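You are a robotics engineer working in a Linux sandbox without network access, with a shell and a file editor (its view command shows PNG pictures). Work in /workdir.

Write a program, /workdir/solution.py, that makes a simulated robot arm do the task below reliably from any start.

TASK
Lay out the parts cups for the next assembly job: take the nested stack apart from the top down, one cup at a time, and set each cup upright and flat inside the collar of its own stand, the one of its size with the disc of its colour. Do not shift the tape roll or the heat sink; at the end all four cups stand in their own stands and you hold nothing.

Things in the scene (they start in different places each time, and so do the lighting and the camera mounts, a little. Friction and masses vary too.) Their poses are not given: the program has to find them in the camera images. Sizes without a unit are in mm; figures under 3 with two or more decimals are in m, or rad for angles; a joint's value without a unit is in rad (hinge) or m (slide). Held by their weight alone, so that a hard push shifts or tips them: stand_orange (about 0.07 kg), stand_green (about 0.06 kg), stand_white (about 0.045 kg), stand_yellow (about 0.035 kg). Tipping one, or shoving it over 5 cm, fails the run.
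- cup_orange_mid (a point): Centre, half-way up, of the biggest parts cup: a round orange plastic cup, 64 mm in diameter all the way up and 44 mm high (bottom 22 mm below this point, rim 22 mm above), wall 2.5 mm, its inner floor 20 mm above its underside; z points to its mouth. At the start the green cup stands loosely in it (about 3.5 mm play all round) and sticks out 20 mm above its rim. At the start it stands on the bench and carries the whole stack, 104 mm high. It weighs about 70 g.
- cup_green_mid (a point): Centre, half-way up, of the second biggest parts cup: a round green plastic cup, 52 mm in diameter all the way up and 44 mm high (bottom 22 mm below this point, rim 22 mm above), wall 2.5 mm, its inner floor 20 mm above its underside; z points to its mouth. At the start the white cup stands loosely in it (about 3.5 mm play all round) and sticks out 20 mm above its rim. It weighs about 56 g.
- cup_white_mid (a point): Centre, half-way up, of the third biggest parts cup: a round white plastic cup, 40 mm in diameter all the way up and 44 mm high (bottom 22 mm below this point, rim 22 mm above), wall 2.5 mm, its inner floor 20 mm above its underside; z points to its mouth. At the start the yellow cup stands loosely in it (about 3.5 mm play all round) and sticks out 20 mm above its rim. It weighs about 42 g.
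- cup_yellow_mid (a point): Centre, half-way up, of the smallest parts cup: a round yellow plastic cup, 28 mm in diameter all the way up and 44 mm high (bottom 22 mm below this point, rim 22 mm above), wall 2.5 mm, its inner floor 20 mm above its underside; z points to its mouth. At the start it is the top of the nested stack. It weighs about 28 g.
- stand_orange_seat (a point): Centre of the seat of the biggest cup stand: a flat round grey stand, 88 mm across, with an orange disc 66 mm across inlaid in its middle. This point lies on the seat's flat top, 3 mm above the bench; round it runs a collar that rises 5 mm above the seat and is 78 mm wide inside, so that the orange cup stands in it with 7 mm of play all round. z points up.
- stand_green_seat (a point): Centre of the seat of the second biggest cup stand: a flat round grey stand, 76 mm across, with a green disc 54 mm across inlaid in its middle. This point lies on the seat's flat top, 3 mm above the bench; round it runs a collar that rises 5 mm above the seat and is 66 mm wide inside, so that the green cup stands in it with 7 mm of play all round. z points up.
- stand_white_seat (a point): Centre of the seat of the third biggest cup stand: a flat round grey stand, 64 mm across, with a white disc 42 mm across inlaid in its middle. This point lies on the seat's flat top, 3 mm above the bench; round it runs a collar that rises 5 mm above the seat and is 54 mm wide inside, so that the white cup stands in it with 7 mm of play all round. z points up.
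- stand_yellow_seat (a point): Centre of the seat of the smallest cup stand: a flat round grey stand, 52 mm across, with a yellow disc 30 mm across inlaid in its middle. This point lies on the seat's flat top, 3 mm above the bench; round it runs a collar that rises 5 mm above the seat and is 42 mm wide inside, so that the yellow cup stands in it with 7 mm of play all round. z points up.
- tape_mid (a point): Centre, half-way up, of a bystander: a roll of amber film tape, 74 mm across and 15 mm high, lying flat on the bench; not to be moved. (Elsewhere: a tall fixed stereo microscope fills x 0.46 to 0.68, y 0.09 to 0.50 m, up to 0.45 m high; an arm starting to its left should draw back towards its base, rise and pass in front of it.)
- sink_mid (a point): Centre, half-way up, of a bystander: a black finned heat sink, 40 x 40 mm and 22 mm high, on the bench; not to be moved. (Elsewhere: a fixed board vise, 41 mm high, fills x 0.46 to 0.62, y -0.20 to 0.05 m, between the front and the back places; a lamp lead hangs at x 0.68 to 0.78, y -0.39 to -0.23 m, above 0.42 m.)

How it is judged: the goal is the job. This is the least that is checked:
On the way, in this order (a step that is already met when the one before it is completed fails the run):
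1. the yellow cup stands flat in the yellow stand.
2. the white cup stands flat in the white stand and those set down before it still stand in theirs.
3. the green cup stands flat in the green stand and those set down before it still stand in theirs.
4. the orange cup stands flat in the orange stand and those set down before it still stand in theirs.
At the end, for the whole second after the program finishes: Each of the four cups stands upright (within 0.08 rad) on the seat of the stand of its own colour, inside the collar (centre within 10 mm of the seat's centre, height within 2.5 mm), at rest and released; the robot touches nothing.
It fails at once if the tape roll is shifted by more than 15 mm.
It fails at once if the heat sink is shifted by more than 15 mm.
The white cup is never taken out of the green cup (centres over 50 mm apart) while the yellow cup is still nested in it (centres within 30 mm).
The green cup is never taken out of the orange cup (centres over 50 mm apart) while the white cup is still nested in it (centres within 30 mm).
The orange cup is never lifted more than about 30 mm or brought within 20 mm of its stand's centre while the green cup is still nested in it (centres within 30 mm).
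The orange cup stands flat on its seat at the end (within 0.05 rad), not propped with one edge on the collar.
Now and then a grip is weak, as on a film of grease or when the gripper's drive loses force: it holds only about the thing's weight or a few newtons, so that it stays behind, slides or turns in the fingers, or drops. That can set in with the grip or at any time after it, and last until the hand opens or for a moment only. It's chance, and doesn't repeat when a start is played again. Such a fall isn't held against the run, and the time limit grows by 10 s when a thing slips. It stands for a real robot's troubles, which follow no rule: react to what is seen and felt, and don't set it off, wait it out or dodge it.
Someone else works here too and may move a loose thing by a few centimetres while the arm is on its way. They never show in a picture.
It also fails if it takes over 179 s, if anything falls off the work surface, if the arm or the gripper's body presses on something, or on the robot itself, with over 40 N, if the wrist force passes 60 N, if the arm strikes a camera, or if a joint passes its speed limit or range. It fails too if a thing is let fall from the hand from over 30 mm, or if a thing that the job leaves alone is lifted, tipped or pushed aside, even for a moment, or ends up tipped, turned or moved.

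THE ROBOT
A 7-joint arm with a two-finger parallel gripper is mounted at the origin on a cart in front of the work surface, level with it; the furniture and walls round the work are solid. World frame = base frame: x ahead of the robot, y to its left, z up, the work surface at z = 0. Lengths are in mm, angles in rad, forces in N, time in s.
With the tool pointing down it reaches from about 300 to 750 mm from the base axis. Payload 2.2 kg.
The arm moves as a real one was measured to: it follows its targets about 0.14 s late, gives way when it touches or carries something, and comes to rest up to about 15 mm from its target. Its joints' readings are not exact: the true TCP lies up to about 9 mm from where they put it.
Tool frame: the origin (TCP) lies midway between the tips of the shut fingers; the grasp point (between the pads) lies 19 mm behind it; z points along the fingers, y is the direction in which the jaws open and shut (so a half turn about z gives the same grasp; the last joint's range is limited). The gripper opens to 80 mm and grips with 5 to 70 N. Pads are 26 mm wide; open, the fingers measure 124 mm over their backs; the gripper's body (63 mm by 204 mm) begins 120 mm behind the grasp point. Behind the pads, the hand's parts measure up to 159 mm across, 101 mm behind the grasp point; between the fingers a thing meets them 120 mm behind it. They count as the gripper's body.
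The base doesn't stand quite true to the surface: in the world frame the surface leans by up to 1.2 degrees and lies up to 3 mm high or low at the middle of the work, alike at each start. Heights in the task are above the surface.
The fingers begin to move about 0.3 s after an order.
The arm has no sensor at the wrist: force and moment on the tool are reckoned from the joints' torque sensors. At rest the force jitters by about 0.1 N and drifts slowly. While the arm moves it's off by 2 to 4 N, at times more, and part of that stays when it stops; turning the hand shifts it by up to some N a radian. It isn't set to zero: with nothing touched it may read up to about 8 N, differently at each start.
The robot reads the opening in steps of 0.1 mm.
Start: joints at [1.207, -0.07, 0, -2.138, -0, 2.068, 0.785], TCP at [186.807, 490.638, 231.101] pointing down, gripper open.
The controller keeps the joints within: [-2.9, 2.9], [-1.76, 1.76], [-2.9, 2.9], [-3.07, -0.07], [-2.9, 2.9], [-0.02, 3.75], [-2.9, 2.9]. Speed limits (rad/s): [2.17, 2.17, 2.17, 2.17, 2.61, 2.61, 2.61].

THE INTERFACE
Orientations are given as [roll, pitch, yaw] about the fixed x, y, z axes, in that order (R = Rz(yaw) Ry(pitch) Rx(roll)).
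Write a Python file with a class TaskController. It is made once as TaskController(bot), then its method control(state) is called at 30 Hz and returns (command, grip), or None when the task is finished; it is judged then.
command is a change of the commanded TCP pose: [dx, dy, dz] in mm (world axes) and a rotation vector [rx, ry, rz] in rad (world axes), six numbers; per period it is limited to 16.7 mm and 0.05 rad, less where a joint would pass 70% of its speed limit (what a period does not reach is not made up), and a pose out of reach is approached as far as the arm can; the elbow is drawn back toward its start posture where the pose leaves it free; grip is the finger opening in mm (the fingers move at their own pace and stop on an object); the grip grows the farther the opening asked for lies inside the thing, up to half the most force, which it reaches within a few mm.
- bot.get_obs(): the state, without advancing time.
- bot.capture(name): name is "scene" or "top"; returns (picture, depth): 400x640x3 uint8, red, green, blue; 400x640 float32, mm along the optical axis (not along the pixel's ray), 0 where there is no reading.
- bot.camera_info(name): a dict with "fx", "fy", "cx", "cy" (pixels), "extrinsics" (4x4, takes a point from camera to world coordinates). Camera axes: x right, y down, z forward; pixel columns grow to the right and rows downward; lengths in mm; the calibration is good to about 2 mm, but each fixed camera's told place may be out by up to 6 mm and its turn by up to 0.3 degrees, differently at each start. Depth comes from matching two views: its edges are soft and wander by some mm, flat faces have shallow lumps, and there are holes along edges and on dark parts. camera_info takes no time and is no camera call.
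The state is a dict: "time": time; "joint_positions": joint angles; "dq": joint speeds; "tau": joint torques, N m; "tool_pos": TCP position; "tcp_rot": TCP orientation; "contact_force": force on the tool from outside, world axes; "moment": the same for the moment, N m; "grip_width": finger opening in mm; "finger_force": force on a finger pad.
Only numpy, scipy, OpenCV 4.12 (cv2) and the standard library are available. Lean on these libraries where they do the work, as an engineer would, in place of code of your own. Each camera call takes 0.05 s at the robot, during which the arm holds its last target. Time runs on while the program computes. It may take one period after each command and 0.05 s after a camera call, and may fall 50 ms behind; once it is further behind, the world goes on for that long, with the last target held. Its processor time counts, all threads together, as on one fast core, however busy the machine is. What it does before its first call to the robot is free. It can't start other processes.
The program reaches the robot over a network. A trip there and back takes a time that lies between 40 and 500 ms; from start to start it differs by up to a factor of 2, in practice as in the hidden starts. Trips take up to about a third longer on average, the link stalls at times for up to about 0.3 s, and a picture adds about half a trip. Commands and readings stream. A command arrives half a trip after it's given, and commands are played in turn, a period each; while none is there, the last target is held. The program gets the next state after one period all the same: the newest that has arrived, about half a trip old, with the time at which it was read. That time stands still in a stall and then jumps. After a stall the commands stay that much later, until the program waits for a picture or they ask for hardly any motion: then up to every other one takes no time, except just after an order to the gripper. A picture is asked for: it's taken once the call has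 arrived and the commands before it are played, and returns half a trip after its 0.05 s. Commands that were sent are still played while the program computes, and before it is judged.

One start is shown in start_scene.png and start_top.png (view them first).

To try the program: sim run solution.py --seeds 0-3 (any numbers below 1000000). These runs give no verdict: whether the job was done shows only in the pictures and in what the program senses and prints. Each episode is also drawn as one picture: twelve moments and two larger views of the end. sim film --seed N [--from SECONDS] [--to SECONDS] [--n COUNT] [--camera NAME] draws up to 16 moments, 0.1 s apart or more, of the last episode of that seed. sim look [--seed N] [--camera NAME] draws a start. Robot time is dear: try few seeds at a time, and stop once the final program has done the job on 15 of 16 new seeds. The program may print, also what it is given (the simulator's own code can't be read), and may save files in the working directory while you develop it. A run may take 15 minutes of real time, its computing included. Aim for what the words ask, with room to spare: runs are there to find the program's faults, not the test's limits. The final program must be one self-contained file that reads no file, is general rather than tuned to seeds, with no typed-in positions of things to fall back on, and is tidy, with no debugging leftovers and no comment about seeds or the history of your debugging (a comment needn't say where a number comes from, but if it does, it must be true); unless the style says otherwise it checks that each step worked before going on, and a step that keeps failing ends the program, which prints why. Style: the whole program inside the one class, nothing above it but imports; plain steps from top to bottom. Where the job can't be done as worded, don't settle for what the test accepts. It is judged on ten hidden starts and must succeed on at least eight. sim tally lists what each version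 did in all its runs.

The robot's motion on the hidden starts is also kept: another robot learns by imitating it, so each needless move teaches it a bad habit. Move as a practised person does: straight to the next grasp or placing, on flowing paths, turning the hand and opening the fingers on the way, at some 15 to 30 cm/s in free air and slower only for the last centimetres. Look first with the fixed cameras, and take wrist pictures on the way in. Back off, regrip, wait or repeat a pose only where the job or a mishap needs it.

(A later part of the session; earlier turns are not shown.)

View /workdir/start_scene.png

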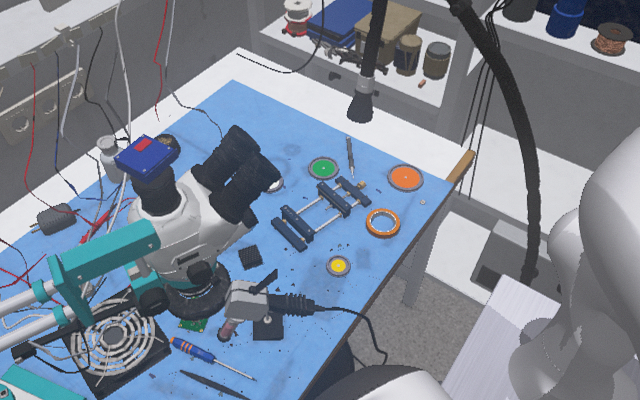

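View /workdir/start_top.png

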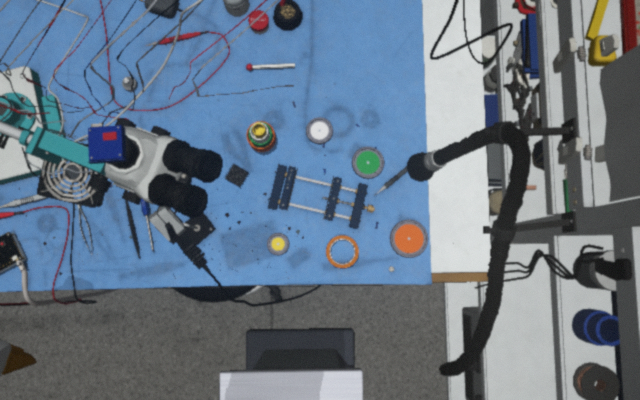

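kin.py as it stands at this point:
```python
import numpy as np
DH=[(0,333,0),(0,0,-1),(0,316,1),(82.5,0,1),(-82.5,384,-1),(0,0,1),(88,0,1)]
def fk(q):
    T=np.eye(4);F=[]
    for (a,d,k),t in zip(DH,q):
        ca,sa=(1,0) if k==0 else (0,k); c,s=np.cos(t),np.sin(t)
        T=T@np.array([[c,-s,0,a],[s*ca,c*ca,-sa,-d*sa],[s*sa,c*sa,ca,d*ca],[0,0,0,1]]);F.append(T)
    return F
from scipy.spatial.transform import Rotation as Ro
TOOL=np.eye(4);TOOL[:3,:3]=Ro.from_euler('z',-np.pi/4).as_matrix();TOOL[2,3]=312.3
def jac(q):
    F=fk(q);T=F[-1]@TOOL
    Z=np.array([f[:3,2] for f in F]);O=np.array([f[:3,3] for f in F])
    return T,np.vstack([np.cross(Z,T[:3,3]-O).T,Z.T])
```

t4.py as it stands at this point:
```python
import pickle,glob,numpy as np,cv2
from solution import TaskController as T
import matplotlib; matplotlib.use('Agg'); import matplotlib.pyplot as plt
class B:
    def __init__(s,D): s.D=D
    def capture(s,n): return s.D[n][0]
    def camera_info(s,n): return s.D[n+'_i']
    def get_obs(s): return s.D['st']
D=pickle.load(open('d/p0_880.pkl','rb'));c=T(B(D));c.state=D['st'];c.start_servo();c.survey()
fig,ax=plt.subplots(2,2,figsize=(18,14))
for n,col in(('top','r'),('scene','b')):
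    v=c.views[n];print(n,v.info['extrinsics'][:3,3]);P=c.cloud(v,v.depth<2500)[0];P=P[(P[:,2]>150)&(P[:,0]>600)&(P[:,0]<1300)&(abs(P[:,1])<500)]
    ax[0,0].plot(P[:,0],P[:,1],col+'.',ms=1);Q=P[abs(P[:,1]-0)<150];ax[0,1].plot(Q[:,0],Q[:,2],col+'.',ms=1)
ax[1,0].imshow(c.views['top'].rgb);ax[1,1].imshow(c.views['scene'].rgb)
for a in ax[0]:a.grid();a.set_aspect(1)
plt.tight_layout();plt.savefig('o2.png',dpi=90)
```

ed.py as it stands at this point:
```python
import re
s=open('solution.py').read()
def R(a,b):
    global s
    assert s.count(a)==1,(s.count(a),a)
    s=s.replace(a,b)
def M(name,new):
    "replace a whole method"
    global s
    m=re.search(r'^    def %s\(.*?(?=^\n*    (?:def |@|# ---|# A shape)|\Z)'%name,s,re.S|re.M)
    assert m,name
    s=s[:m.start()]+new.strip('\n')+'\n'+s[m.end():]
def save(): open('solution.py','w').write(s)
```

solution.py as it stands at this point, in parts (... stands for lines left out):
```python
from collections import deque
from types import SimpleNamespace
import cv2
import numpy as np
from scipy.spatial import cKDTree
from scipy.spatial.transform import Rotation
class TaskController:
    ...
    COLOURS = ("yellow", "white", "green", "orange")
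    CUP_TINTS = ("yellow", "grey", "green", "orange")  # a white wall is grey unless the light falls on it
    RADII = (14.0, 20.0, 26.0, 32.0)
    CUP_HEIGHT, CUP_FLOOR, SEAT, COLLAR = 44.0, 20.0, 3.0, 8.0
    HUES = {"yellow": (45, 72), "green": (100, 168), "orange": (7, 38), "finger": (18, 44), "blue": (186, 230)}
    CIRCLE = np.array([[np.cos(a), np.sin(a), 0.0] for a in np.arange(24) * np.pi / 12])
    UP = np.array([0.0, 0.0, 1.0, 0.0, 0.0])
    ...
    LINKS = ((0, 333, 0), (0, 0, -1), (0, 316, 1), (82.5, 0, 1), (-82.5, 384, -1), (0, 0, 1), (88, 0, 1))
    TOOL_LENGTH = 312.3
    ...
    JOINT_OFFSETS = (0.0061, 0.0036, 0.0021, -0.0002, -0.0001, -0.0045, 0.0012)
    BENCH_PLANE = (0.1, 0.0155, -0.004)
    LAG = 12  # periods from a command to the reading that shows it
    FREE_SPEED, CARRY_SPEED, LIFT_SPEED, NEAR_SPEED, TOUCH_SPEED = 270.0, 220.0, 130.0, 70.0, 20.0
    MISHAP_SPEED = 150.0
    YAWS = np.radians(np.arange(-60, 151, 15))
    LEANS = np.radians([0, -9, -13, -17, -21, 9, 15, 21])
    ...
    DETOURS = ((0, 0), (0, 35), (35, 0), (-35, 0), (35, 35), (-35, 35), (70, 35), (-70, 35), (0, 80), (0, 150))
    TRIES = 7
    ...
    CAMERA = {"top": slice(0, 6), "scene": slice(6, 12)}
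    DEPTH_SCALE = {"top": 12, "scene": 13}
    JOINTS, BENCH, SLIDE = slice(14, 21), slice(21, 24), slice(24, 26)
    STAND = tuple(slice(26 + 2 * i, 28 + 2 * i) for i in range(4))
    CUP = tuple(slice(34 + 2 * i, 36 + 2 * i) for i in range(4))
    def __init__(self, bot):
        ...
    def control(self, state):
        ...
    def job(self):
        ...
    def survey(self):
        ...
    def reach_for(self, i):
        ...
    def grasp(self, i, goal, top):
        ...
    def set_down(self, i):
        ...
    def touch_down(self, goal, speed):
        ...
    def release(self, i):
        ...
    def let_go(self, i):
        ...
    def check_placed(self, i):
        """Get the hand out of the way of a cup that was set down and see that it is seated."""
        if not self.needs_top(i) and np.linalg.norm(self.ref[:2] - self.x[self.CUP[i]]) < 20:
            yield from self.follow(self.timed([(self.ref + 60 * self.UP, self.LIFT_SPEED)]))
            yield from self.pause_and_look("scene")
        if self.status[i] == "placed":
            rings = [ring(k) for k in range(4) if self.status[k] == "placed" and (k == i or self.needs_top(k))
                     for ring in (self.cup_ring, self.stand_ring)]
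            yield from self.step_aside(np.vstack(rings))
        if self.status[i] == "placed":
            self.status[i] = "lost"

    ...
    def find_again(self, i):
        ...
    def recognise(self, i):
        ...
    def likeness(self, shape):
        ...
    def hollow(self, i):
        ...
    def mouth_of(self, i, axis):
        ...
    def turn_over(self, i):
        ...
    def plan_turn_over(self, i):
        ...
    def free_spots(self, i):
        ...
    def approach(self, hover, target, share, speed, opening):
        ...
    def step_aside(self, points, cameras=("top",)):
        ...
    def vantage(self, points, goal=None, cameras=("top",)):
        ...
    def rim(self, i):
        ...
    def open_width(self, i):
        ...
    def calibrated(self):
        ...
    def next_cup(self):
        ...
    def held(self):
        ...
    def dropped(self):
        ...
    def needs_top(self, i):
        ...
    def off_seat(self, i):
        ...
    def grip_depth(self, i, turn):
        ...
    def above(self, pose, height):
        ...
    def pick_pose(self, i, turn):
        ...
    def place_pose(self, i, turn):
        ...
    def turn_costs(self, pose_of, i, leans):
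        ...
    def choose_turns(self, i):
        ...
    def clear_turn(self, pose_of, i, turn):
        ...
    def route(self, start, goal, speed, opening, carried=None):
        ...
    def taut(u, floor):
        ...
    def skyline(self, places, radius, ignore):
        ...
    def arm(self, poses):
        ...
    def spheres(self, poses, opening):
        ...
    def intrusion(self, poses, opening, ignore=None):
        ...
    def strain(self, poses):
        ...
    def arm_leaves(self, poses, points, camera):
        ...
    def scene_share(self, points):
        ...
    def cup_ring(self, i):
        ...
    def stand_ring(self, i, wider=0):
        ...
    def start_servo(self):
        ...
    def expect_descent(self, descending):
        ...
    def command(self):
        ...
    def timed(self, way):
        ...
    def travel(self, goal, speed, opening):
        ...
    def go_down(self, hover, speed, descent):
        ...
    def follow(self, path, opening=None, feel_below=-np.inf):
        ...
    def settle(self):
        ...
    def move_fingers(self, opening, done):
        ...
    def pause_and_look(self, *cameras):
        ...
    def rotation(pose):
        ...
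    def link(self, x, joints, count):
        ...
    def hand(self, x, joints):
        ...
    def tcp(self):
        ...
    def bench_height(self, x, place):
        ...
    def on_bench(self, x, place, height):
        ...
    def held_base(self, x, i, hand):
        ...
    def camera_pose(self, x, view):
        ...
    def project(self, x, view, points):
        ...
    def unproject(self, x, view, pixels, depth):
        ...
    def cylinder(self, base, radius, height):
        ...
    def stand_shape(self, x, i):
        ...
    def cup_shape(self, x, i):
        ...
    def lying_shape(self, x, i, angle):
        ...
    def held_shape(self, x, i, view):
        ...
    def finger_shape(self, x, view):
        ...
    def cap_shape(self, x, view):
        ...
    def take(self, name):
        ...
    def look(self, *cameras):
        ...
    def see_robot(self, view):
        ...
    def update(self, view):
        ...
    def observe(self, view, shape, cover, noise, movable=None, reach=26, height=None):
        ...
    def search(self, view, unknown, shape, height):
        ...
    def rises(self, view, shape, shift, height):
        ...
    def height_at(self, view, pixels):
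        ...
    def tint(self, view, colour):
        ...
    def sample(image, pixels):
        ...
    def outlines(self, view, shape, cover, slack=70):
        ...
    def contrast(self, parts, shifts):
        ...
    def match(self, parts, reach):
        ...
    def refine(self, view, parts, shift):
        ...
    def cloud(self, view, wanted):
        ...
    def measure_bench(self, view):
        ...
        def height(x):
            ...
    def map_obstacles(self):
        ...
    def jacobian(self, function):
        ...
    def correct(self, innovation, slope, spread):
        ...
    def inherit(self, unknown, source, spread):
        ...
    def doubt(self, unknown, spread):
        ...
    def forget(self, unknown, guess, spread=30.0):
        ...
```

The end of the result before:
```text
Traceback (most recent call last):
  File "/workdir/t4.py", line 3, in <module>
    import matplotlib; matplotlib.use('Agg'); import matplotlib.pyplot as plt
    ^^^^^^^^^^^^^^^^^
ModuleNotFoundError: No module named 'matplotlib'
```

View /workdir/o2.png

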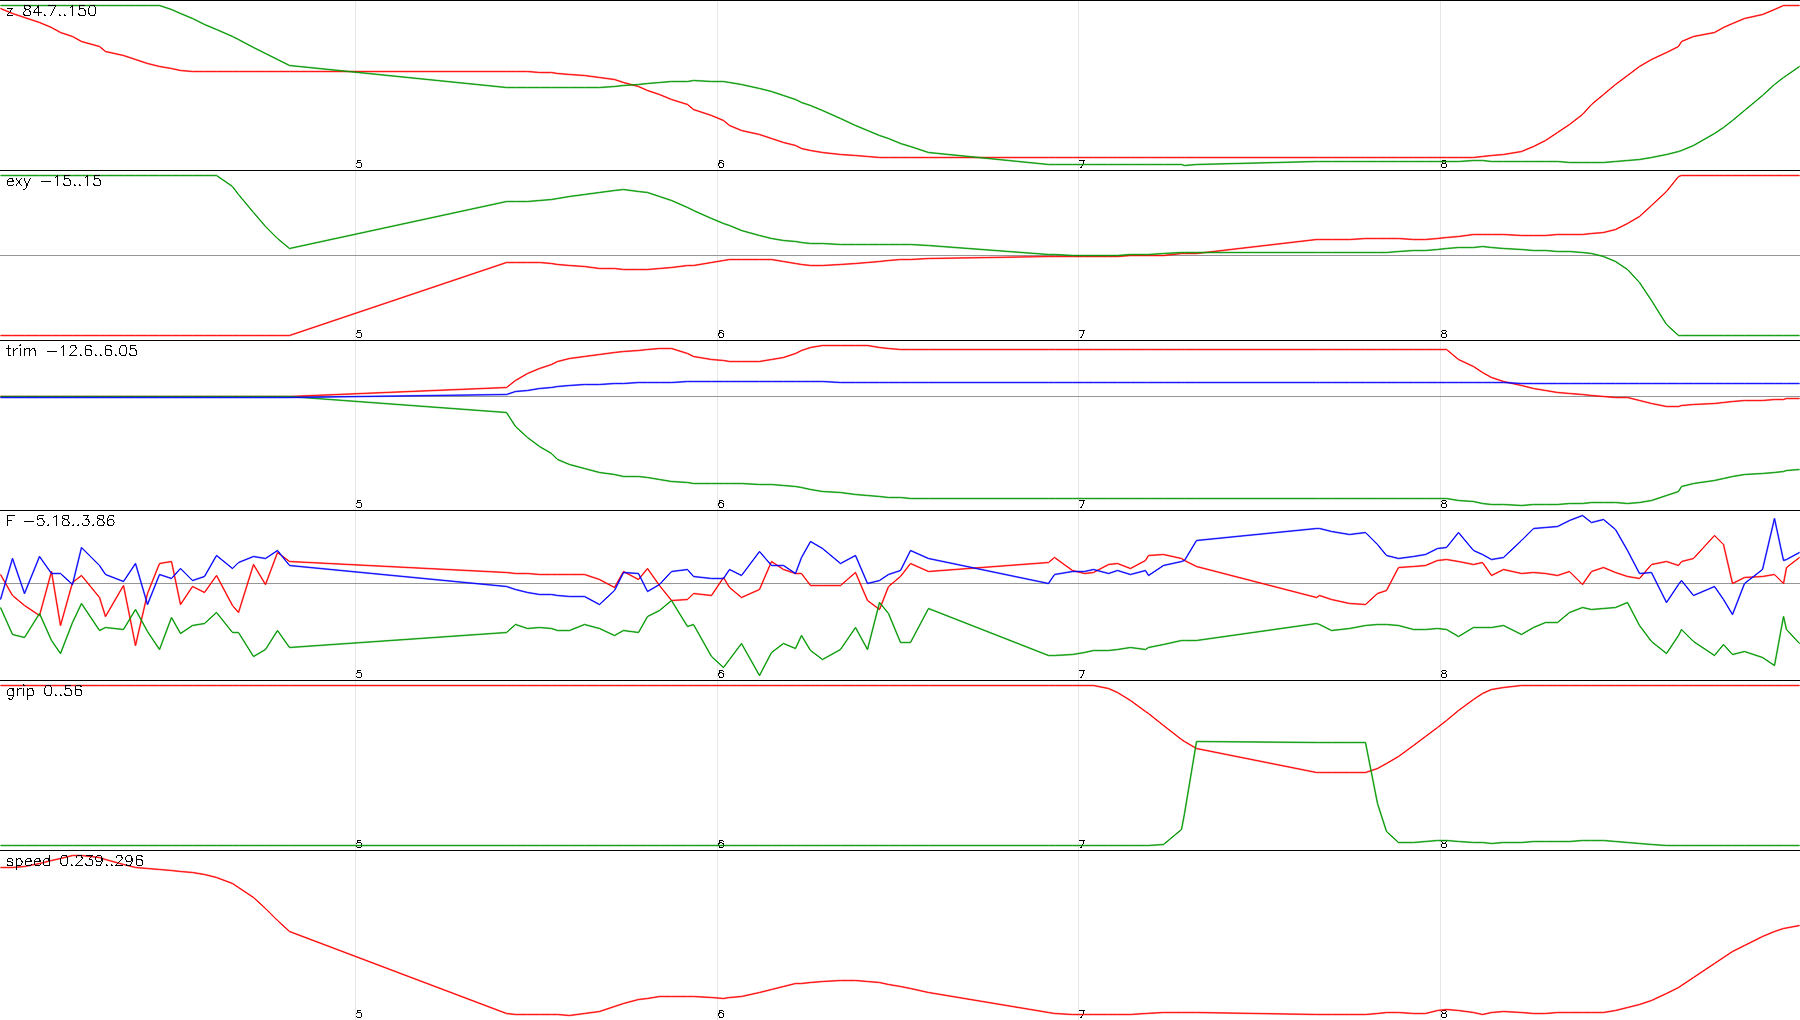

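```bash
cd /workdir && cat probe.py; sim run probe.py --seeds 114; ls -t d | head -2; cat > t4.py <<'EOF'
import pickle,glob,numpy as np,cv2,os
from solution import TaskController as T
from kin import *
np.set_printoptions(suppress=True,precision=0,linewidth=200)
class B:
    def __init__(s,D): s.D=D
    def capture(s,n): return s.D[n][0]
    def camera_info(s,n): return s.D[n+'_i']
    def get_obs(s): return s.D['st']
D=pickle.load(open(max(glob.glob('d/*.pkl'),key=os.path.getmtime),'rb'));c=T(B(D));c.state=D['st'];c.start_servo();c.survey()
c.choose_turns(0);print(np.degrees(c.pick_turn),np.degrees(c.place_turn),c.x[26:36])
c.ref=c.pick_pose(0,c.pick_turn);c.opening=11;c.seen_robot={1,2}
h=c.place_pose(0,c.place_turn)+30*c.UP;v,_=c.vantage(c.stand_ring(0),h);print('vantage',v[:3],np.degrees(v[3:]),c.intrusion(v[None],11),c.strain(v[None]))
ce,r,m=c.spheres(v[None],11);print(ce[0,-11:],r[-11:])
A=np.full((700,1400,3),255,'u1')
def dot(P,col,rad=1):
    for p in P:
        cv2.circle(A,(int(p[0]-500),int(350-p[1])),rad,col,1) if p[0]<1200 else 0
        if abs(p[1]-30)<150: cv2.circle(A,(int(p[0]+200),int(700-p[2])),rad,col,1)
for n,col in(('top',(0,0,255)),('scene',(255,0,0))):
    w=c.views[n];print(n,w.info['extrinsics'][:3,3]);P=c.cloud(w,w.depth<2500)[0];dot(P[(P[:,2]>120)&(P[:,0]>500)&(P[:,0]<1200)&(abs(P[:,1])<350)],col)
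W=[]
for f in glob.glob('r/*.pkl')+glob.glob('old/*.pkl')+glob.glob('old/r2/*.pkl'):
    L=pickle.load(open(f,'rb'))['log']
    for l in L[::6]:
        F=fk(l[0]['joint_positions']);Tt=F[6]@TOOL;W.append(Tt[:3,3]-350*Tt[:3,2])
W=np.array(W);dot(W[W[:,0]>600],(0,160,0));dot(ce[0,-9:-8],(0,0,0),45)
for x in range(500,1200,100): cv2.putText(A,str(x),(x-500,695),0,.4,(0,0,0));cv2.putText(A,str(x),(x+200,695),0,.4,(0,0,0))
for z in range(100,700,100): cv2.putText(A,str(z),(700,700-z),0,.4,(0,0,0));cv2.putText(A,str(z-400),(0,750-z),0,.4,(0,0,0))
im=np.hstack([(c.views[n].rgb[...,::-1]*255).astype('u1') for n in('top','scene')])
cv2.imwrite('o2.png',np.vstack([A,cv2.resize(im,(1400,437))]))
EOF
python t4.py
```

View /workdir/o2.png

```text
import numpy as np, time, pickle, os
class TaskController:
    def __init__(s,bot):
        s.bot=bot; s.n=0
    def control(s,st):
        b=s.bot
        D={'st':st}
        print(st)
        for c in ('top','scene'):
            D[c]=[b.capture(c) for i in range(2)]; D[c+'_i']=b.camera_info(c); print(b.get_obs()['time'])
            print(D[c+'_i'])
        k=len(os.listdir('d'))
        pickle.dump(D,open('d/p%d_%d.pkl'%(k,os.getpid()),'wb'))
        return None
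seed 114: ran (2.23 s)
  peaks (forces smoothed over 0.04 s; joint_speed as a share of its limit): {'wrist_N': 0.02, 'joint_speed': 0.0}
  printed:
    {'time': 0.0, 'joint_positions': array([ 1.20700805e+00, -6.93661634e-02, -9.85449537e-04, -2.13748910e+00,
           -3.04748747e-07,  2.06791576e+00,  7.85004418e-01]), 'dq': array([-0.00017265, -0.00038613, -0.00027822, -0.00076061, -0.00152428,
           -0.00118105, -0.0011005 ]), 'tau': array([  0.83358914, -27.17986199,   0.86703412,  22.28325019,
             0.49662615,   2.43850752,   0.09587585]), 'tool_pos': array([187.34270342, 490.62500481, 230.94814037]), 'tcp_rot': array([-3.14152462e+00,  2.07214813e-04,  1.20602071e+00]), 'contact_force': array([ 0.51107257, -0.8719309 ,  1.2053005 ]), 'moment': array([0.02402621, 0.17253666, 0.11499671]), 'finger_force': 0.0, 'grip_width': 80.497}
    0.4167
    {'fx': 614.9461291774493, 'fy': 614.9461291774493, 'cx': 323.3489792422305, 'cy': 194.30890879259437, 'extrinsics': array([[ 9.57317483e-03, -9.91775066e-01,  1.27634529e-01,
             3.68696302e+02],
           [-9.99942825e-01, -1.01029473e-02, -3.50393991e-03,
            -6.46665452e+01],
           [ 4.76460515e-03, -1.27593688e-01, -9.91815078e-01,
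             1.39184115e+03],
           [ 0.00000000e+00,  0.00000000e+00,  0.00000000e+00,
             1.00000000e+00]])}
    0.8667
    {'fx': 504.37485581442013, 'fy': 504.37485581442013, 'cx': 315.27815816533314, 'cy': 191.18905261350375, 'extrinsics': array([[-8.17330632e-01, -4.29652634e-01,  3.83887031e-01,
             1.16203975e+02],
           [-5.76160486e-01,  6.13087178e-01, -5.40521236e-01,
             5.15179382e+02],
           [-3.11984386e-03, -6.62965102e-01, -7.48643801e-01,
             8.79726326e+02],
           [ 0.00000000e+00,  0.00000000e+00,  0.00000000e+00,
             1.00000000e+00]])}
1 run
p6_3602.pkl
p5_919.pkl
[135. -17.] [135. -17.] [ 683.   61.  453. -268.  440.   21.  612. -185.  692.  -81.]
vantage [580. -90.  90.] [135. -17.] [0.] [0.]
[[ 631. -141.  324.]
 [ 641. -151.  372.]
 [ 652. -162.  425.]
 [ 563. -130.  412.]
 [ 577.  -88.  418.]
 [ 590.  -51.  423.]
 [ 538.  -28.  466.]
 [ 481.  -25.  506.]
 [ 409.  -49.  546.]
 [ 336.  -78.  584.]
 [ 266.  -61.  638.]] [45. 45. 45. 52. 50. 50. 36. 38. 58. 64. 70.]
top [ 369.  -65. 1392.]
scene [116. 515. 880.]
```

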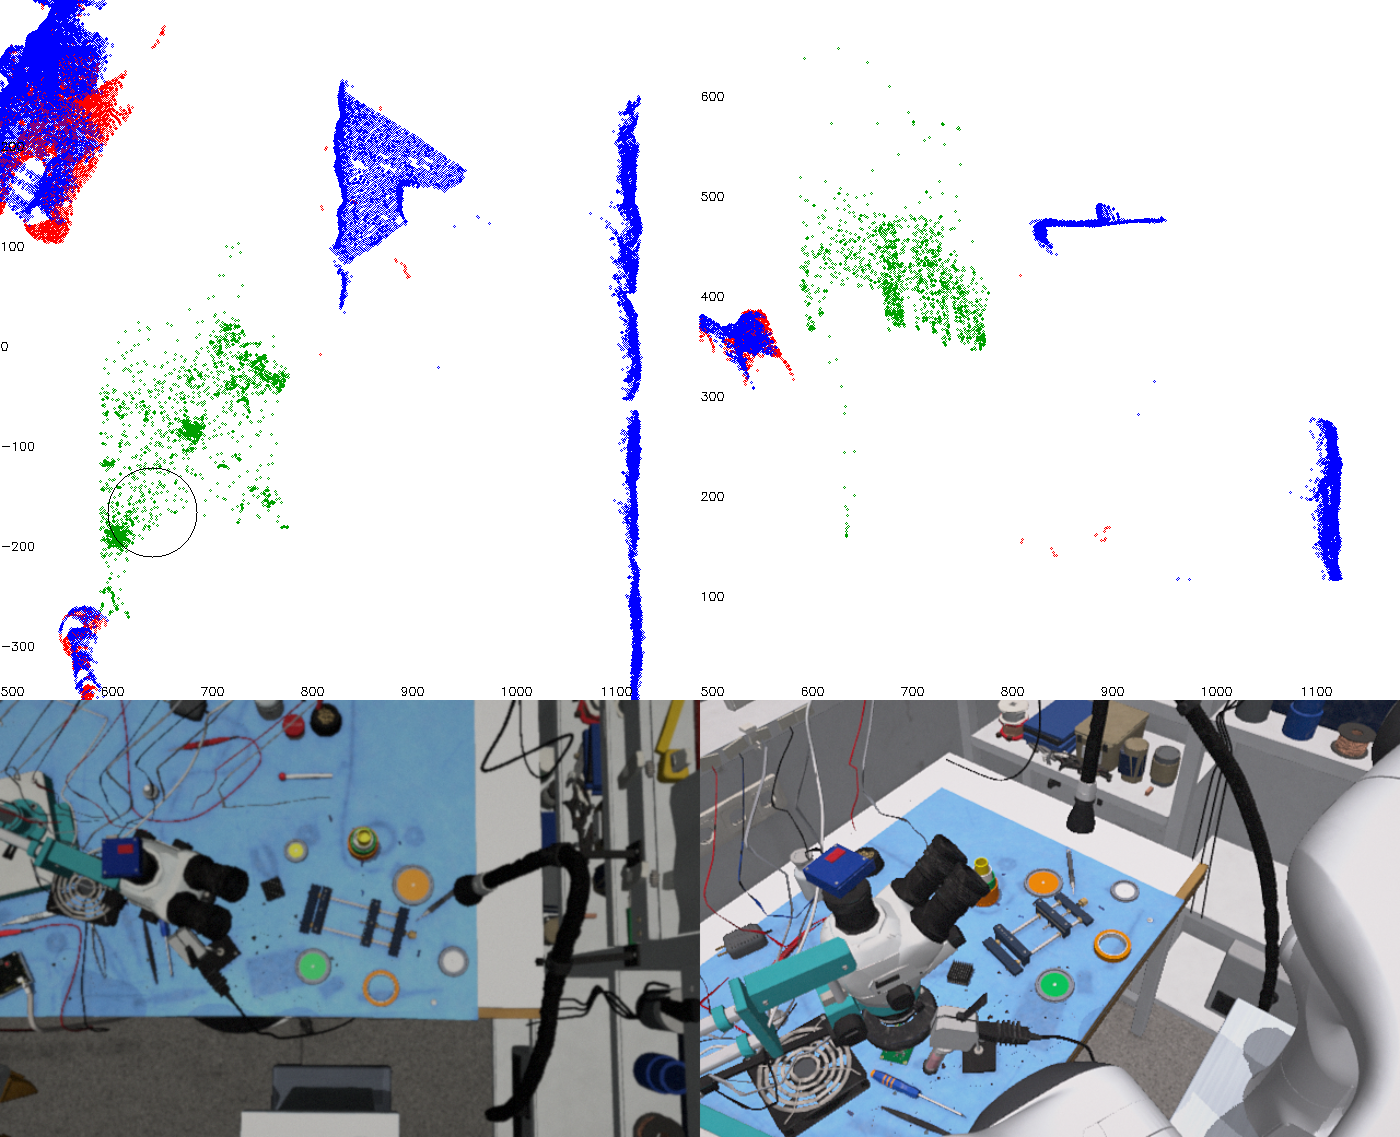

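```bash
cd /workdir && cat > t5.py <<'EOF'
import pickle,glob,numpy as np,cv2,os
from solution import TaskController as T
from kin import *
np.set_printoptions(suppress=True,precision=0,linewidth=200)
class B:
    def __init__(s,D): s.D=D
    def capture(s,n): return s.D[n][0]
    def camera_info(s,n): return s.D[n+'_i']
    def get_obs(s): return s.D['st']
D=pickle.load(open('d/p6_3602.pkl','rb'));c=T(B(D));c.state=D['st'];c.start_servo();c.survey()
c.choose_turns(0);print(np.degrees(c.pick_turn),np.degrees(c.place_turn))
c.ref=c.pick_pose(0,c.pick_turn);c.opening=11;c.seen_robot={1,2}
h=c.place_pose(0,c.place_turn)+30*c.UP;c.status[0]='held';v,_=c.vantage(c.stand_ring(0),h);print('vantage',v[:3],np.degrees(v[3:]),c.intrusion(v[None],11),c.strain(v[None]))
P=c.timed(c.route(c.ref,v,220,11,0)[0])
for k in range(0,len(P),3): print('%.1f'%(k/30),P[k,:3],c.spheres(P[k][None],11)[0][0,-9])
print('envelope of wrist centre: z, max x, y')
W=[]
for f in glob.glob('r/*.pkl')+glob.glob('old/*.pkl')+glob.glob('old/r2/*.pkl'):
    L=pickle.load(open(f,'rb'))['log']
    for l in L[::3]:
        F=fk(l[0]['joint_positions']);Tt=F[6]@TOOL;W.append(Tt[:3,3]-350*Tt[:3,2])
W=np.array(W)
for z in range(360,600,20):
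    print(z,[ (lambda Q: int(Q[:,0].max()) if len(Q) else 0)(W[(W[:,2]>z)&(W[:,2]<z+20)&(W[:,1]>y)&(W[:,1]<y+50)]) for y in range(-200,100,50)])
for f in sorted(glob.glob('d/*.pkl')):
    D=pickle.load(open(f,'rb'));c=T(B(D));c.state=D['st'];c.start_servo();c.survey();Q=c.obstacles.data;Q=Q[(Q[:,0]>750)&(Q[:,2]>400)&(Q[:,1]>-200)]
    print(f,len(Q),np.percentile(Q[:,0],[0,2,10]),np.percentile(Q[:,2],[0,2,10]),Q[:,1].min())
EOF
python t5.py; sim film --seed 114 --help | head -20
```

```text
[135. -17.] [135. -17.]
vantage [700.  60. 160.] [135. -17.] [5.] [0.]
0.0 [692. -81.  94.] [ 764. -153.  428.]
0.1 [692. -81.  94.] [ 764. -153.  429.]
0.2 [692. -81.  98.] [ 764. -153.  433.]
0.3 [692. -81. 107.] [ 764. -153.  442.]
0.4 [692. -80. 120.] [ 764. -153.  454.]
0.5 [692. -78. 133.] [ 764. -151.  468.]
0.6 [692. -70. 147.] [ 765. -143.  481.]
0.7 [693. -56. 160.] [ 766. -128.  495.]
0.8 [694. -38. 172.] [ 767. -110.  507.]
0.9 [695. -18. 180.] [768. -91. 515.]
1.0 [697.   3. 182.] [769. -70. 517.]
1.1 [698.  23. 178.] [770. -49. 513.]
1.2 [699.  42. 170.] [771. -30. 505.]
1.3 [700.  55. 163.] [772. -18. 498.]
1.4 [700.  59. 160.] [772. -13. 495.]
1.5 [700.  60. 160.] [772. -12. 495.]
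envelope of wrist centre: z, max x, y
360 [787, 768, 749, 784, 494, 0]
380 [784, 769, 777, 785, 495, 0]
400 [778, 776, 777, 788, 749, 482]
420 [759, 776, 763, 781, 774, 452]
440 [781, 779, 763, 754, 757, 741]
460 [719, 761, 764, 754, 759, 742]
480 [669, 683, 689, 755, 730, 735]
500 [674, 675, 675, 756, 760, 730]
520 [0, 0, 685, 600, 760, 0]
540 [0, 0, 698, 718, 744, 371]
560 [0, 0, 558, 741, 759, 713]
580 [0, 0, 0, 567, 700, 711]
d/p0_880.pkl 560 [792. 830. 838.] [444. 451. 456.] 4.148491170026659
d/p1_881.pkl 519 [797. 828. 840.] [447. 452. 460.] 41.72121045269671
d/p2_879.pkl 510 [795. 802. 837.] [421. 454. 461.] -2.675459916557145
d/p3_877.pkl 460 [819. 837. 840.] [451. 455. 462.] -9.800497913195215
d/p4_916.pkl 694 [795. 802. 836.] [402. 451. 461.] -25.857818762465936
d/p5_919.pkl 657 [798. 813. 841.] [451. 455. 462.] -11.335777773000586
d/p6_3602.pkl 418 [821. 837. 840.] [425. 453. 461.] -4.045510275242933
usage: sim film [-h] [--seed SEED] [--from START] [--to STOP] [--n N]
                [--camera CAMERA]

options:
  -h, --help       show this help message and exit
  --seed SEED
  --from START
  --to STOP
  --n N
  --camera CAMERA
```

```bash
cd /workdir && cp solution.py old/sol_v10.py && python - <<'EOF'
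from ed import *
R('''        points = points[np.unique(''','''        points = np.vstack([points, self.whole_shelf(points)])
        points = points[np.unique(''')
R('''    # ------------------------------------------------------------------ the filter
''','''    @staticmethod
    def whole_shelf(points):
        """The cameras see one end of the shelf over the bench: continue it, with a wall for what overhangs it."""
        seen = points[(points[:, 0] > 750) & (points[:, 1] > -150) & (points[:, 2] > 400)]
        if len(seen) < 50:
            raise RuntimeError("the shelf over the bench is not to be seen")
        front, _, underside = np.percentile(seen, 10, axis=0)
        profile = [(-5, -10), (15, -10)] + [(-28, up) for up in range(25, 220, 15)]
        return np.array([[front + back, y, underside + up] for back, up in profile for y in range(-400, 300, 15)])

    # ------------------------------------------------------------------ the filter
''')
save()
EOF
cat > dry.py <<'EOF'
import pickle,glob,numpy as np,sys,itertools,importlib
T=importlib.import_module(sys.argv[1]).TaskController
from solution import TaskController as N
np.set_printoptions(suppress=True,precision=0,linewidth=200)
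class B:
    def __init__(s,D): s.D=D
    def capture(s,n): return s.D[n][0]
    def camera_info(s,n): return s.D[n+'_i']
    def get_obs(s): return s.D['st']
class F(T):
    on=False
    def survey(s): pass
    def hand(s,x,j):
        if len(j)==7: return super().hand(x,j)
        M=np.eye(4);M[:3,:3]=s.rotation(j).as_matrix();M[:3,3]=j[:3];return M
    def tcp(s): return s.ref[:3].copy()
    def follow(s,path,opening=None,feel_below=-np.inf):
        for p in path:
            if s.held() is not None and p[2]<feel_below and p[2]<s.place_pose(s.held(),s.place_turn)[2]: break
            if opening: s.opening=opening
            s.ref=p.copy();s.state['joint_positions']=s.ref.copy();s.L.append((s.ref,s.opening,s.next_cup(),s.held()))
        return True
        yield
    def move_fingers(s,o,done):
        s.opening=o;s.look('top');s.state['grip_width']=max(o,2*s.RADII[s.next_cup()]-4);return True
        yield
    def pause_and_look(s,*c):
        s.stops.append(s.ref[:3].round().astype(int).tolist());s.look(*c);return
        yield
    def update(s,v): s.cup_found=[True]*4;s.stand_found=[True]*4
    def look(s,*cs):
        s.seen_robot|=set(cs);s.update(0)
        for c in cs:
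            s.views[c].joints=s.ref.copy()
            for i in range(4):
                if s.status[i]=='placed' and (c=='top' and s.arm_leaves(s.ref[None],s.cup_ring(i),c)[0]>.5 or c=='scene' and not s.needs_top(i)): s.status[i]='seated'
PL=dict(A=(682,57),B=(691,-73),C=(614,-180),D=(450,-260),E=(441,25));rng=np.random.default_rng(0);fs=sorted(glob.glob('d/*.pkl'))
perms=list(itertools.permutations('ABCDE'));rng.shuffle(perms);out=[]
for n,pm in enumerate(perms[:int(sys.argv[2])]):
    D=pickle.load(open(fs[n%len(fs)],'rb'));c=F(B(D));c.state=dict(D['st']);c.start_servo();T.survey(c)
    r=N(B(D));r.state=D['st'];r.start_servo();r.survey()
    c.state=dict(D['st']);c.L=[];c.stops=[]
    for i in range(4): c.x[c.STAND[i]]=PL[pm[i+1]]+rng.uniform(-12,12,2)
    p=PL[pm[0]]+rng.uniform(-12,12,2)
    for i in range(4): c.x[c.CUP[i]]=p
    try:
        import io,contextlib
        with contextlib.redirect_stdout(io.StringIO()): list(c.job())
    except RuntimeError as e: print('ERR',e)
    L=c.L[::2];G=[]
    for P,o,i,h in L:
        ce,ra,m=c.spheres(P[None],o);G.append(r.obstacles.query(ce[0])[0]-ra)
    G=np.array(G);P=np.array([l[0] for l in L]);txt=''
    for nm,sl in(('fing',slice(0,8)),('hand',slice(8,24)),('wrist',slice(24,27)),('arm',slice(27,35))):
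        g=G[:,sl].min(1);k=g.argmin();txt+=' %s %d'%(nm,g[k])
        if g[k]<(4 if nm=='fing' else 13): txt+='(cup%s h%s %s %s)'%(L[k][2],L[k][3],P[k,:3],np.degrees(P[k,3:]))
    print(''.join(pm),'t %.0f len %.0f yaw %.0f stops %d strain %.2f'%(len(c.L)/30,np.linalg.norm(np.diff(P[:,:3],axis=0),axis=1).sum(),np.degrees(abs(np.diff(P[:,3])).sum()),len(c.stops),c.strain(P[60:]).max()),txt,c.stops if len(sys.argv)>3 else '')
EOF
(python dry.py old.sol_v10 60 > /tmp/o.txt &  python dry.py solution 60 > /tmp/n.txt; wait); sort /tmp/o.txt; echo; sort /tmp/n.txt
```

```text
ABCED t 30 len 3303 yaw 411 stops 8 strain 0.00  fing 14 hand 24 wrist 24 arm 22 
ABDCE t 30 len 3335 yaw 291 stops 9 strain 0.00  fing 22 hand 28 wrist 9(cup1 hNone [705.  35. 125.] [135. -13.]) arm 28 
ABDEC t 31 len 3598 yaw 291 stops 7 strain 0.00  fing 33 hand 33 wrist 3(cup2 hNone [705.  35. 160.] [135. -13.]) arm 21 
ABECD t 30 len 3195 yaw 411 stops 8 strain 0.00  fing 18 hand 23 wrist 9(cup1 hNone [705.  35. 125.] [135. -13.]) arm 25 
ABEDC t 29 len 3406 yaw 291 stops 8 strain 0.01  fing 19 hand 32 wrist 7(cup1 hNone [705.  35. 160.] [135. -13.]) arm 23 
ACDBE t 30 len 3502 yaw 156 stops 9 strain 0.00  fing 17 hand 25 wrist 22 arm 28 
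ACDEB t 29 len 3585 yaw 216 stops 8 strain 0.00  fing 20 hand 32 wrist 9(cup1 hNone [705.  35. 125.] [135. -13.]) arm 22 
ACEBD t 28 len 3344 yaw 126 stops 8 strain 0.00  fing 18 hand 24 wrist 4(cupNone hNone [ 442. -251.   83.] [135. -17.]) arm 15 
ACEDB t 29 len 3417 yaw 156 stops 8 strain 0.00  fing 9 hand 35 wrist 26 arm 22 
ADBEC t 30 len 3393 yaw 291 stops 8 strain 0.01  fing 18 hand 23 wrist 21 arm 19 
ADCEB t 29 len 3522 yaw 171 stops 8 strain 0.00  fing 26 hand 24 wrist 22 arm 20 
ADEBC t 32 len 3495 yaw 261 stops 10 strain 0.00  fing 19 hand 26 wrist 22 arm 23 
AEBDC t 31 len 3476 yaw 291 stops 9 strain 0.00  fing 30 hand 32 wrist 6(cup1 hNone [705.  35. 160.] [135. -13.]) arm 20 
AECBD t 28 len 3210 yaw 156 stops 8 strain 0.00  fing 16 hand 18 wrist 7(cupNone hNone [ 452. -252.   84.] [135. -17.]) arm 14 
AEDBC t 32 len 3536 yaw 291 stops 10 strain 0.00  fing 18 hand 23 wrist 0(cup1 hNone [705.  35. 125.] [150. -13.]) arm 23 
AEDCB t 30 len 3568 yaw 201 stops 9 strain 0.00  fing 21 hand 22 wrist 13 arm 20 
BACED t 27 len 2866 yaw 51 stops 8 strain 0.00  fing 21 hand 29 wrist 18 arm 24 
BADEC t 29 len 3089 yaw 81 stops 9 strain 0.00  fing 27 hand 28 wrist -5(cup0 h0 [700.  60. 159.] [135. -17.]) arm 21 
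BCADE t 27 len 3033 yaw 66 stops 8 strain 0.00  fing 24 hand 33 wrist -2(cup1 h1 [700.  60. 160.] [135. -17.]) arm 28 
BCEAD t 28 len 3186 yaw 66 stops 9 strain 0.00  fing 39 hand 35 wrist 26 arm 24 
BCEDA t 30 len 3521 yaw 66 stops 9 strain 0.00  fing 32 hand 35 wrist 26 arm 26 
BDACE t 27 len 2931 yaw 81 stops 9 strain 0.00  fing 35 hand 32 wrist -5(cup1 h1 [700.  60. 160.] [135. -17.]) arm 28 
BDAEC t 27 len 3111 yaw 96 stops 9 strain 0.00  fing 27 hand 34 wrist -7(cup1 h1 [700.  60. 160.] [135. -17.]) arm 25 
BDCEA t 27 len 3172 yaw 51 stops 8 strain 0.00  fing 25 hand 37 wrist 28 arm 23 
BEACD t 27 len 3028 yaw 81 stops 9 strain 0.00  fing 20 hand 32 wrist 21 arm 23 
BEADC t 29 len 3244 yaw 111 stops 9 strain 0.00  fing 4 hand 25 wrist 18 arm 23 
BECAD t 26 len 2943 yaw 51 stops 8 strain 0.00  fing 29 hand 31 wrist 23 arm 22 
CADBE t 26 len 2819 yaw 51 stops 9 strain 0.00  fing 16 hand 36 wrist 22 arm 26 
CAEBD t 26 len 2918 yaw 69 stops 9 strain 0.00  fing 26 hand 24 wrist 27 arm 26 
CAEDB t 27 len 3081 yaw 69 stops 9 strain 0.00  fing 14 hand 27 wrist 29 arm 23 
CBAED t 27 len 2939 yaw 231 stops 8 strain 0.00  fing 27 hand 24 wrist 18 arm 21 
CEABD t 28 len 3053 yaw 231 stops 9 strain 0.00  fing 18 hand 23 wrist -10(cup1 h1 [696.  25. 158.] [-23.  15.]) arm 22 
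CEADB t 27 len 3118 yaw 111 stops 9 strain 0.00  fing 8 hand 31 wrist 20 arm 25 
CEDBA t 28 len 3075 yaw 216 stops 9 strain 0.00  fing 13 hand 24 wrist 22 arm 26 
DABCE t 29 len 3545 yaw 141 stops 9 strain 0.00  fing 23 hand 25 wrist 16 arm 23 
DACBE t 30 len 3501 yaw 141 stops 9 strain 0.00  fing 16 hand 23 wrist 21 arm 39 
DACEB t 30 len 3610 yaw 141 stops 9 strain 0.00  fing 30 hand 29 wrist 21 arm 20 
DBCAE t 30 len 3554 yaw 231 stops 9 strain 0.00  fing 17 hand 31 wrist 21 arm 40 
DBCEA t 30 len 3524 yaw 216 stops 9 strain 0.00  fing 24 hand 27 wrist 21 arm 34 
DBEAC t 29 len 3582 yaw 231 stops 9 strain 0.00  fing 25 hand 23 wrist 32 arm 21 
DBECA t 30 len 3546 yaw 216 stops 9 strain 0.00  fing 25 hand 28 wrist 21 arm 23 
DCABE t 30 len 3518 yaw 201 stops 9 strain 0.00  fing 29 hand 28 wrist 25 arm 29 
DCBEA t 30 len 3650 yaw 216 stops 9 strain 0.00  fing 24 hand 30 wrist 21 arm 18 
DCEAB t 30 len 3702 yaw 186 stops 9 strain 0.00  fing 19 hand 36 wrist -10(cup2 h2 [700.  35. 160.] [-30.  15.]) arm 22 
DEBAC t 30 len 3596 yaw 231 stops 9 strain 0.00  fing 13 hand 40 wrist 20 arm 39 
DEBCA t 31 len 3653 yaw 216 stops 9 strain 0.00  fing 18 hand 24 wrist 21 arm 25 
DECAB t 30 len 3719 yaw 186 stops 9 strain 0.00  fing 22 hand 33 wrist 19 arm 24 
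EABDC t 27 len 3166 yaw 51 stops 8 strain 0.00  fing 26 hand 26 wrist 25 arm 29 
EACBD t 27 len 3092 yaw 81 stops 8 strain 0.00  fing 24 hand 31 wrist 24 arm 25 
EACDB t 27 len 3212 yaw 51 stops 8 strain 0.00  fing 18 hand 24 wrist 29 arm 21 
EADBC t 27 len 3162 yaw 51 stops 8 strain 0.00  fing 16 hand 37 wrist 32 arm 26 
EADCB t 27 len 3247 yaw 51 stops 8 strain 0.00  fing 27 hand 31 wrist 29 arm 25 
EBCDA t 27 len 3277 yaw 81 stops 9 strain 0.00  fing 20 hand 24 wrist 25 arm 23 
EBDCA t 28 len 3339 yaw 51 stops 8 strain 0.00  fing 24 hand 32 wrist 30 arm 29 
ECADB t 28 len 3351 yaw 51 stops 9 strain 0.00  fing 25 hand 35 wrist 15 arm 22 
ECBAD t 27 len 3131 yaw 51 stops 8 strain 0.00  fing 19 hand 25 wrist 37 arm 26 
ECBDA t 27 len 3265 yaw 51 stops 8 strain 0.00  fing 24 hand 24 wrist 26 arm 22 
ECDBA t 27 len 3245 yaw 51 stops 8 strain 0.00  fing 15 hand 23 wrist 25 arm 20 
EDABC t 26 len 3050 yaw 51 stops 8 strain 0.00  fing 11 hand 26 wrist 33 arm 24 
EDBCA t 27 len 3163 yaw 66 stops 8 strain 0.00  fing 8 hand 32 wrist 33 arm 27 

ABCED t 30 len 3303 yaw 411 stops 8 strain 0.00  fing 14 hand 24 wrist 24 arm 22 
ABDCE t 31 len 3427 yaw 291 stops 9 strain 0.00  fing 22 hand 28 wrist 22 arm 28 
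ABDEC t 31 len 3519 yaw 291 stops 7 strain 0.00  fing 33 hand 33 wrist 30 arm 21 
ABECD t 30 len 3293 yaw 411 stops 8 strain 0.00  fing 18 hand 23 wrist 37 arm 25 
ABEDC t 30 len 3467 yaw 291 stops 8 strain 0.01  fing 19 hand 32 wrist 15 arm 23 
ACDBE t 30 len 3502 yaw 156 stops 9 strain 0.00  fing 17 hand 25 wrist 22 arm 28 
ACDEB t 29 len 3561 yaw 216 stops 8 strain 0.00  fing 20 hand 32 wrist 20 arm 22 
ACEBD t 28 len 3344 yaw 126 stops 8 strain 0.00  fing 18 hand 24 wrist 4(cupNone hNone [ 442. -251.   83.] [135. -17.]) arm 15 
ACEDB t 29 len 3417 yaw 156 stops 8 strain 0.00  fing 9 hand 35 wrist 26 arm 22 
ADBEC t 30 len 3373 yaw 291 stops 8 strain 0.01  fing 18 hand 23 wrist 23 arm 19 
ADCEB t 29 len 3522 yaw 171 stops 8 strain 0.00  fing 26 hand 24 wrist 22 arm 20 
ADEBC t 32 len 3495 yaw 261 stops 10 strain 0.00  fing 19 hand 26 wrist 22 arm 23 
AEBDC t 31 len 3472 yaw 291 stops 9 strain 0.00  fing 30 hand 32 wrist 24 arm 20 
AECBD t 28 len 3210 yaw 156 stops 8 strain 0.00  fing 16 hand 18 wrist 7(cupNone hNone [ 452. -252.   84.] [135. -17.]) arm 14 
AEDBC t 32 len 3488 yaw 291 stops 10 strain 0.00  fing 18 hand 28 wrist 25 arm 23 
AEDCB t 30 len 3542 yaw 201 stops 9 strain 0.00  fing 21 hand 22 wrist 25 arm 20 
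BACED t 27 len 2883 yaw 51 stops 8 strain 0.00  fing 21 hand 29 wrist 18 arm 24 
BADEC t 28 len 3211 yaw 51 stops 9 strain 0.00  fing 25 hand 28 wrist 26 arm 21 
BCADE t 27 len 3127 yaw 51 stops 8 strain 0.00  fing 24 hand 33 wrist 20 arm 30 
BCEAD t 28 len 3186 yaw 66 stops 9 strain 0.00  fing 39 hand 35 wrist 26 arm 24 
BCEDA t 30 len 3521 yaw 66 stops 9 strain 0.00  fing 32 hand 35 wrist 26 arm 26 
BDACE t 27 len 3027 yaw 51 stops 9 strain 0.00  fing 35 hand 32 wrist 22 arm 30 
BDAEC t 28 len 3237 yaw 66 stops 9 strain 0.00  fing 26 hand 34 wrist 18 arm 27 
BDCEA t 27 len 3172 yaw 51 stops 8 strain 0.00  fing 25 hand 37 wrist 28 arm 23 
BEACD t 27 len 2917 yaw 81 stops 9 strain 0.00  fing 21 hand 31 wrist 23 arm 19 
BEADC t 28 len 3263 yaw 81 stops 9 strain 0.00  fing 4 hand 25 wrist 16 arm 23 
BECAD t 26 len 2943 yaw 51 stops 8 strain 0.00  fing 29 hand 31 wrist 23 arm 22 
CADBE t 26 len 2819 yaw 51 stops 9 strain 0.00  fing 16 hand 36 wrist 22 arm 26 
CAEBD t 26 len 2918 yaw 69 stops 9 strain 0.00  fing 26 hand 24 wrist 27 arm 26 
CAEDB t 27 len 3081 yaw 69 stops 9 strain 0.00  fing 14 hand 27 wrist 29 arm 23 
CBAED t 27 len 2966 yaw 231 stops 8 strain 0.00  fing 27 hand 24 wrist 26 arm 24 
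CEABD t 27 len 2970 yaw 231 stops 8 strain 0.00  fing 18 hand 23 wrist 29 arm 22 
CEADB t 27 len 3118 yaw 111 stops 9 strain 0.00  fing 8 hand 31 wrist 20 arm 25 
CEDBA t 28 len 3075 yaw 216 stops 9 strain 0.00  fing 13 hand 24 wrist 22 arm 26 
DABCE t 29 len 3545 yaw 141 stops 9 strain 0.00  fing 23 hand 25 wrist 16 arm 23 
DACBE t 30 len 3501 yaw 141 stops 9 strain 0.00  fing 16 hand 23 wrist 21 arm 39 
DACEB t 30 len 3610 yaw 141 stops 9 strain 0.00  fing 30 hand 29 wrist 21 arm 20 
DBCAE t 30 len 3554 yaw 231 stops 9 strain 0.00  fing 17 hand 31 wrist 21 arm 40 
DBCEA t 30 len 3524 yaw 216 stops 9 strain 0.00  fing 24 hand 27 wrist 21 arm 34 
DBEAC t 29 len 3582 yaw 231 stops 9 strain 0.00  fing 25 hand 23 wrist 32 arm 21 
DBECA t 30 len 3546 yaw 216 stops 9 strain 0.00  fing 25 hand 28 wrist 21 arm 23 
DCABE t 30 len 3518 yaw 201 stops 9 strain 0.00  fing 29 hand 28 wrist 25 arm 29 
DCBEA t 30 len 3650 yaw 216 stops 9 strain 0.00  fing 24 hand 30 wrist 21 arm 18 
DCEAB t 29 len 3609 yaw 186 stops 9 strain 0.00  fing 19 hand 36 wrist 34 arm 22 
DEBAC t 30 len 3596 yaw 231 stops 9 strain 0.00  fing 13 hand 40 wrist 20 arm 39 
DEBCA t 31 len 3653 yaw 216 stops 9 strain 0.00  fing 18 hand 24 wrist 21 arm 25 
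DECAB t 30 len 3719 yaw 186 stops 9 strain 0.00  fing 22 hand 33 wrist 19 arm 24 
EABDC t 27 len 3166 yaw 51 stops 8 strain 0.00  fing 26 hand 26 wrist 25 arm 29 
EACBD t 27 len 3092 yaw 81 stops 8 strain 0.00  fing 24 hand 31 wrist 24 arm 25 
EACDB t 27 len 3212 yaw 51 stops 8 strain 0.00  fing 18 hand 24 wrist 29 arm 21 
EADBC t 27 len 3162 yaw 51 stops 8 strain 0.00  fing 16 hand 37 wrist 32 arm 26 
EADCB t 27 len 3247 yaw 51 stops 8 strain 0.00  fing 27 hand 31 wrist 29 arm 25 
EBCDA t 27 len 3277 yaw 81 stops 9 strain 0.00  fing 20 hand 24 wrist 25 arm 23 
EBDCA t 28 len 3339 yaw 51 stops 8 strain 0.00  fing 24 hand 32 wrist 30 arm 29 
ECADB t 27 len 3234 yaw 51 stops 8 strain 0.00  fing 25 hand 35 wrist 22 arm 22 
ECBAD t 27 len 3131 yaw 51 stops 8 strain 0.00  fing 19 hand 25 wrist 37 arm 26 
ECBDA t 27 len 3265 yaw 51 stops 8 strain 0.00  fing 24 hand 24 wrist 26 arm 22 
ECDBA t 27 len 3245 yaw 51 stops 8 strain 0.00  fing 15 hand 23 wrist 25 arm 20 
EDABC t 26 len 3050 yaw 51 stops 8 strain 0.00  fing 11 hand 26 wrist 33 arm 24 
EDBCA t 27 len 3163 yaw 66 stops 8 strain 0.00  fing 8 hand 32 wrist 33 arm 27
```

```bash
cd /workdir && python - <<'EOF'
from ed import *
R("[(-28, up) for","[(-34, up) for")
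R("self.timed([(self.ref + 60 * self.UP, self.LIFT_SPEED)])","self.timed([(self.above(self.ref, self.rim(i)), self.LIFT_SPEED)])")
save()
EOF
sed -i "s/(4 if nm=='fing' else 13)/(10 if nm=='fing' else 16)/; s/(L\[k\]\[2\],L\[k\]\[3\],P\[k,:3\],np.degrees(P\[k,3:\]))/(L[k][2],L[k][3],P[k,:3],np.degrees(P[k,3:]))+str(r.obstacles.data[r.obstacles.query(c.spheres(P[k][None],L[k][1])[0][0,sl][G[k,sl].argmin()])[1]])/" dry.py; python dry.py solution 120 | sort > /tmp/n.txt; grep -c . /tmp/n.txt; grep "(\|ERR" /tmp/n.txt; awk '{print $7}' /tmp/n.txt | sort -n | uniq -c | tail -8;  awk '{print $5}' /tmp/n.txt | sort -n | tail -3
```

```text
120
ABEDC t 30 len 3439 yaw 291 stops 8 strain 0.01  fing 19 hand 33 wrist 15(cup3 hNone [ 441. -256.   34.] [150. -17.])[ 581. -337.  357.] arm 23 
ACEBD t 28 len 3324 yaw 126 stops 8 strain 0.00  fing 18 hand 24 wrist 13(cupNone hNone [ 442. -251.   64.] [135. -17.])[ 496. -366.  433.] arm 19 
ACEDB t 29 len 3417 yaw 156 stops 8 strain 0.00  fing 9(cup2 hNone [688.  47.  53.] [120. -13.])[761.  74.  84.] hand 35 wrist 26 arm 22 
BEADC t 28 len 3248 yaw 81 stops 9 strain 0.00  fing 4(cup2 hNone [693.  56.  46.] [105. -17.])[761.  74.  84.] hand 25 wrist 16 arm 23 
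CDBEA t 27 len 3045 yaw 216 stops 8 strain 0.00  fing 6(cupNone hNone [692.  62.  26.] [-45.  15.])[761.  77.  83.] hand 33 wrist 23 arm 14(cupNone hNone [692.  62.  26.] [-45.  15.])[570. 125. 382.] 
CEADB t 27 len 3118 yaw 111 stops 9 strain 0.00  fing 8(cup3 hNone [ 606. -169.   18.] [120.   0.])[ 557. -181.   15.] hand 31 wrist 20 arm 25 
EDACB t 27 len 3243 yaw 51 stops 8 strain 0.00  fing 7(cup2 hNone [688.  48.  47.] [120. -17.])[761.  74.  84.] hand 26 wrist 23 arm 22 
EDBCA t 27 len 3163 yaw 66 stops 8 strain 0.00  fing 8(cup3 hNone [450.  15.  20.] [120. -21.])[517.  15.  41.] hand 32 wrist 33 arm 27 
     12 216
     14 231
      1 246
      1 261
      2 276
      7 291
      1 381
      2 411
3675
3682
3719
```

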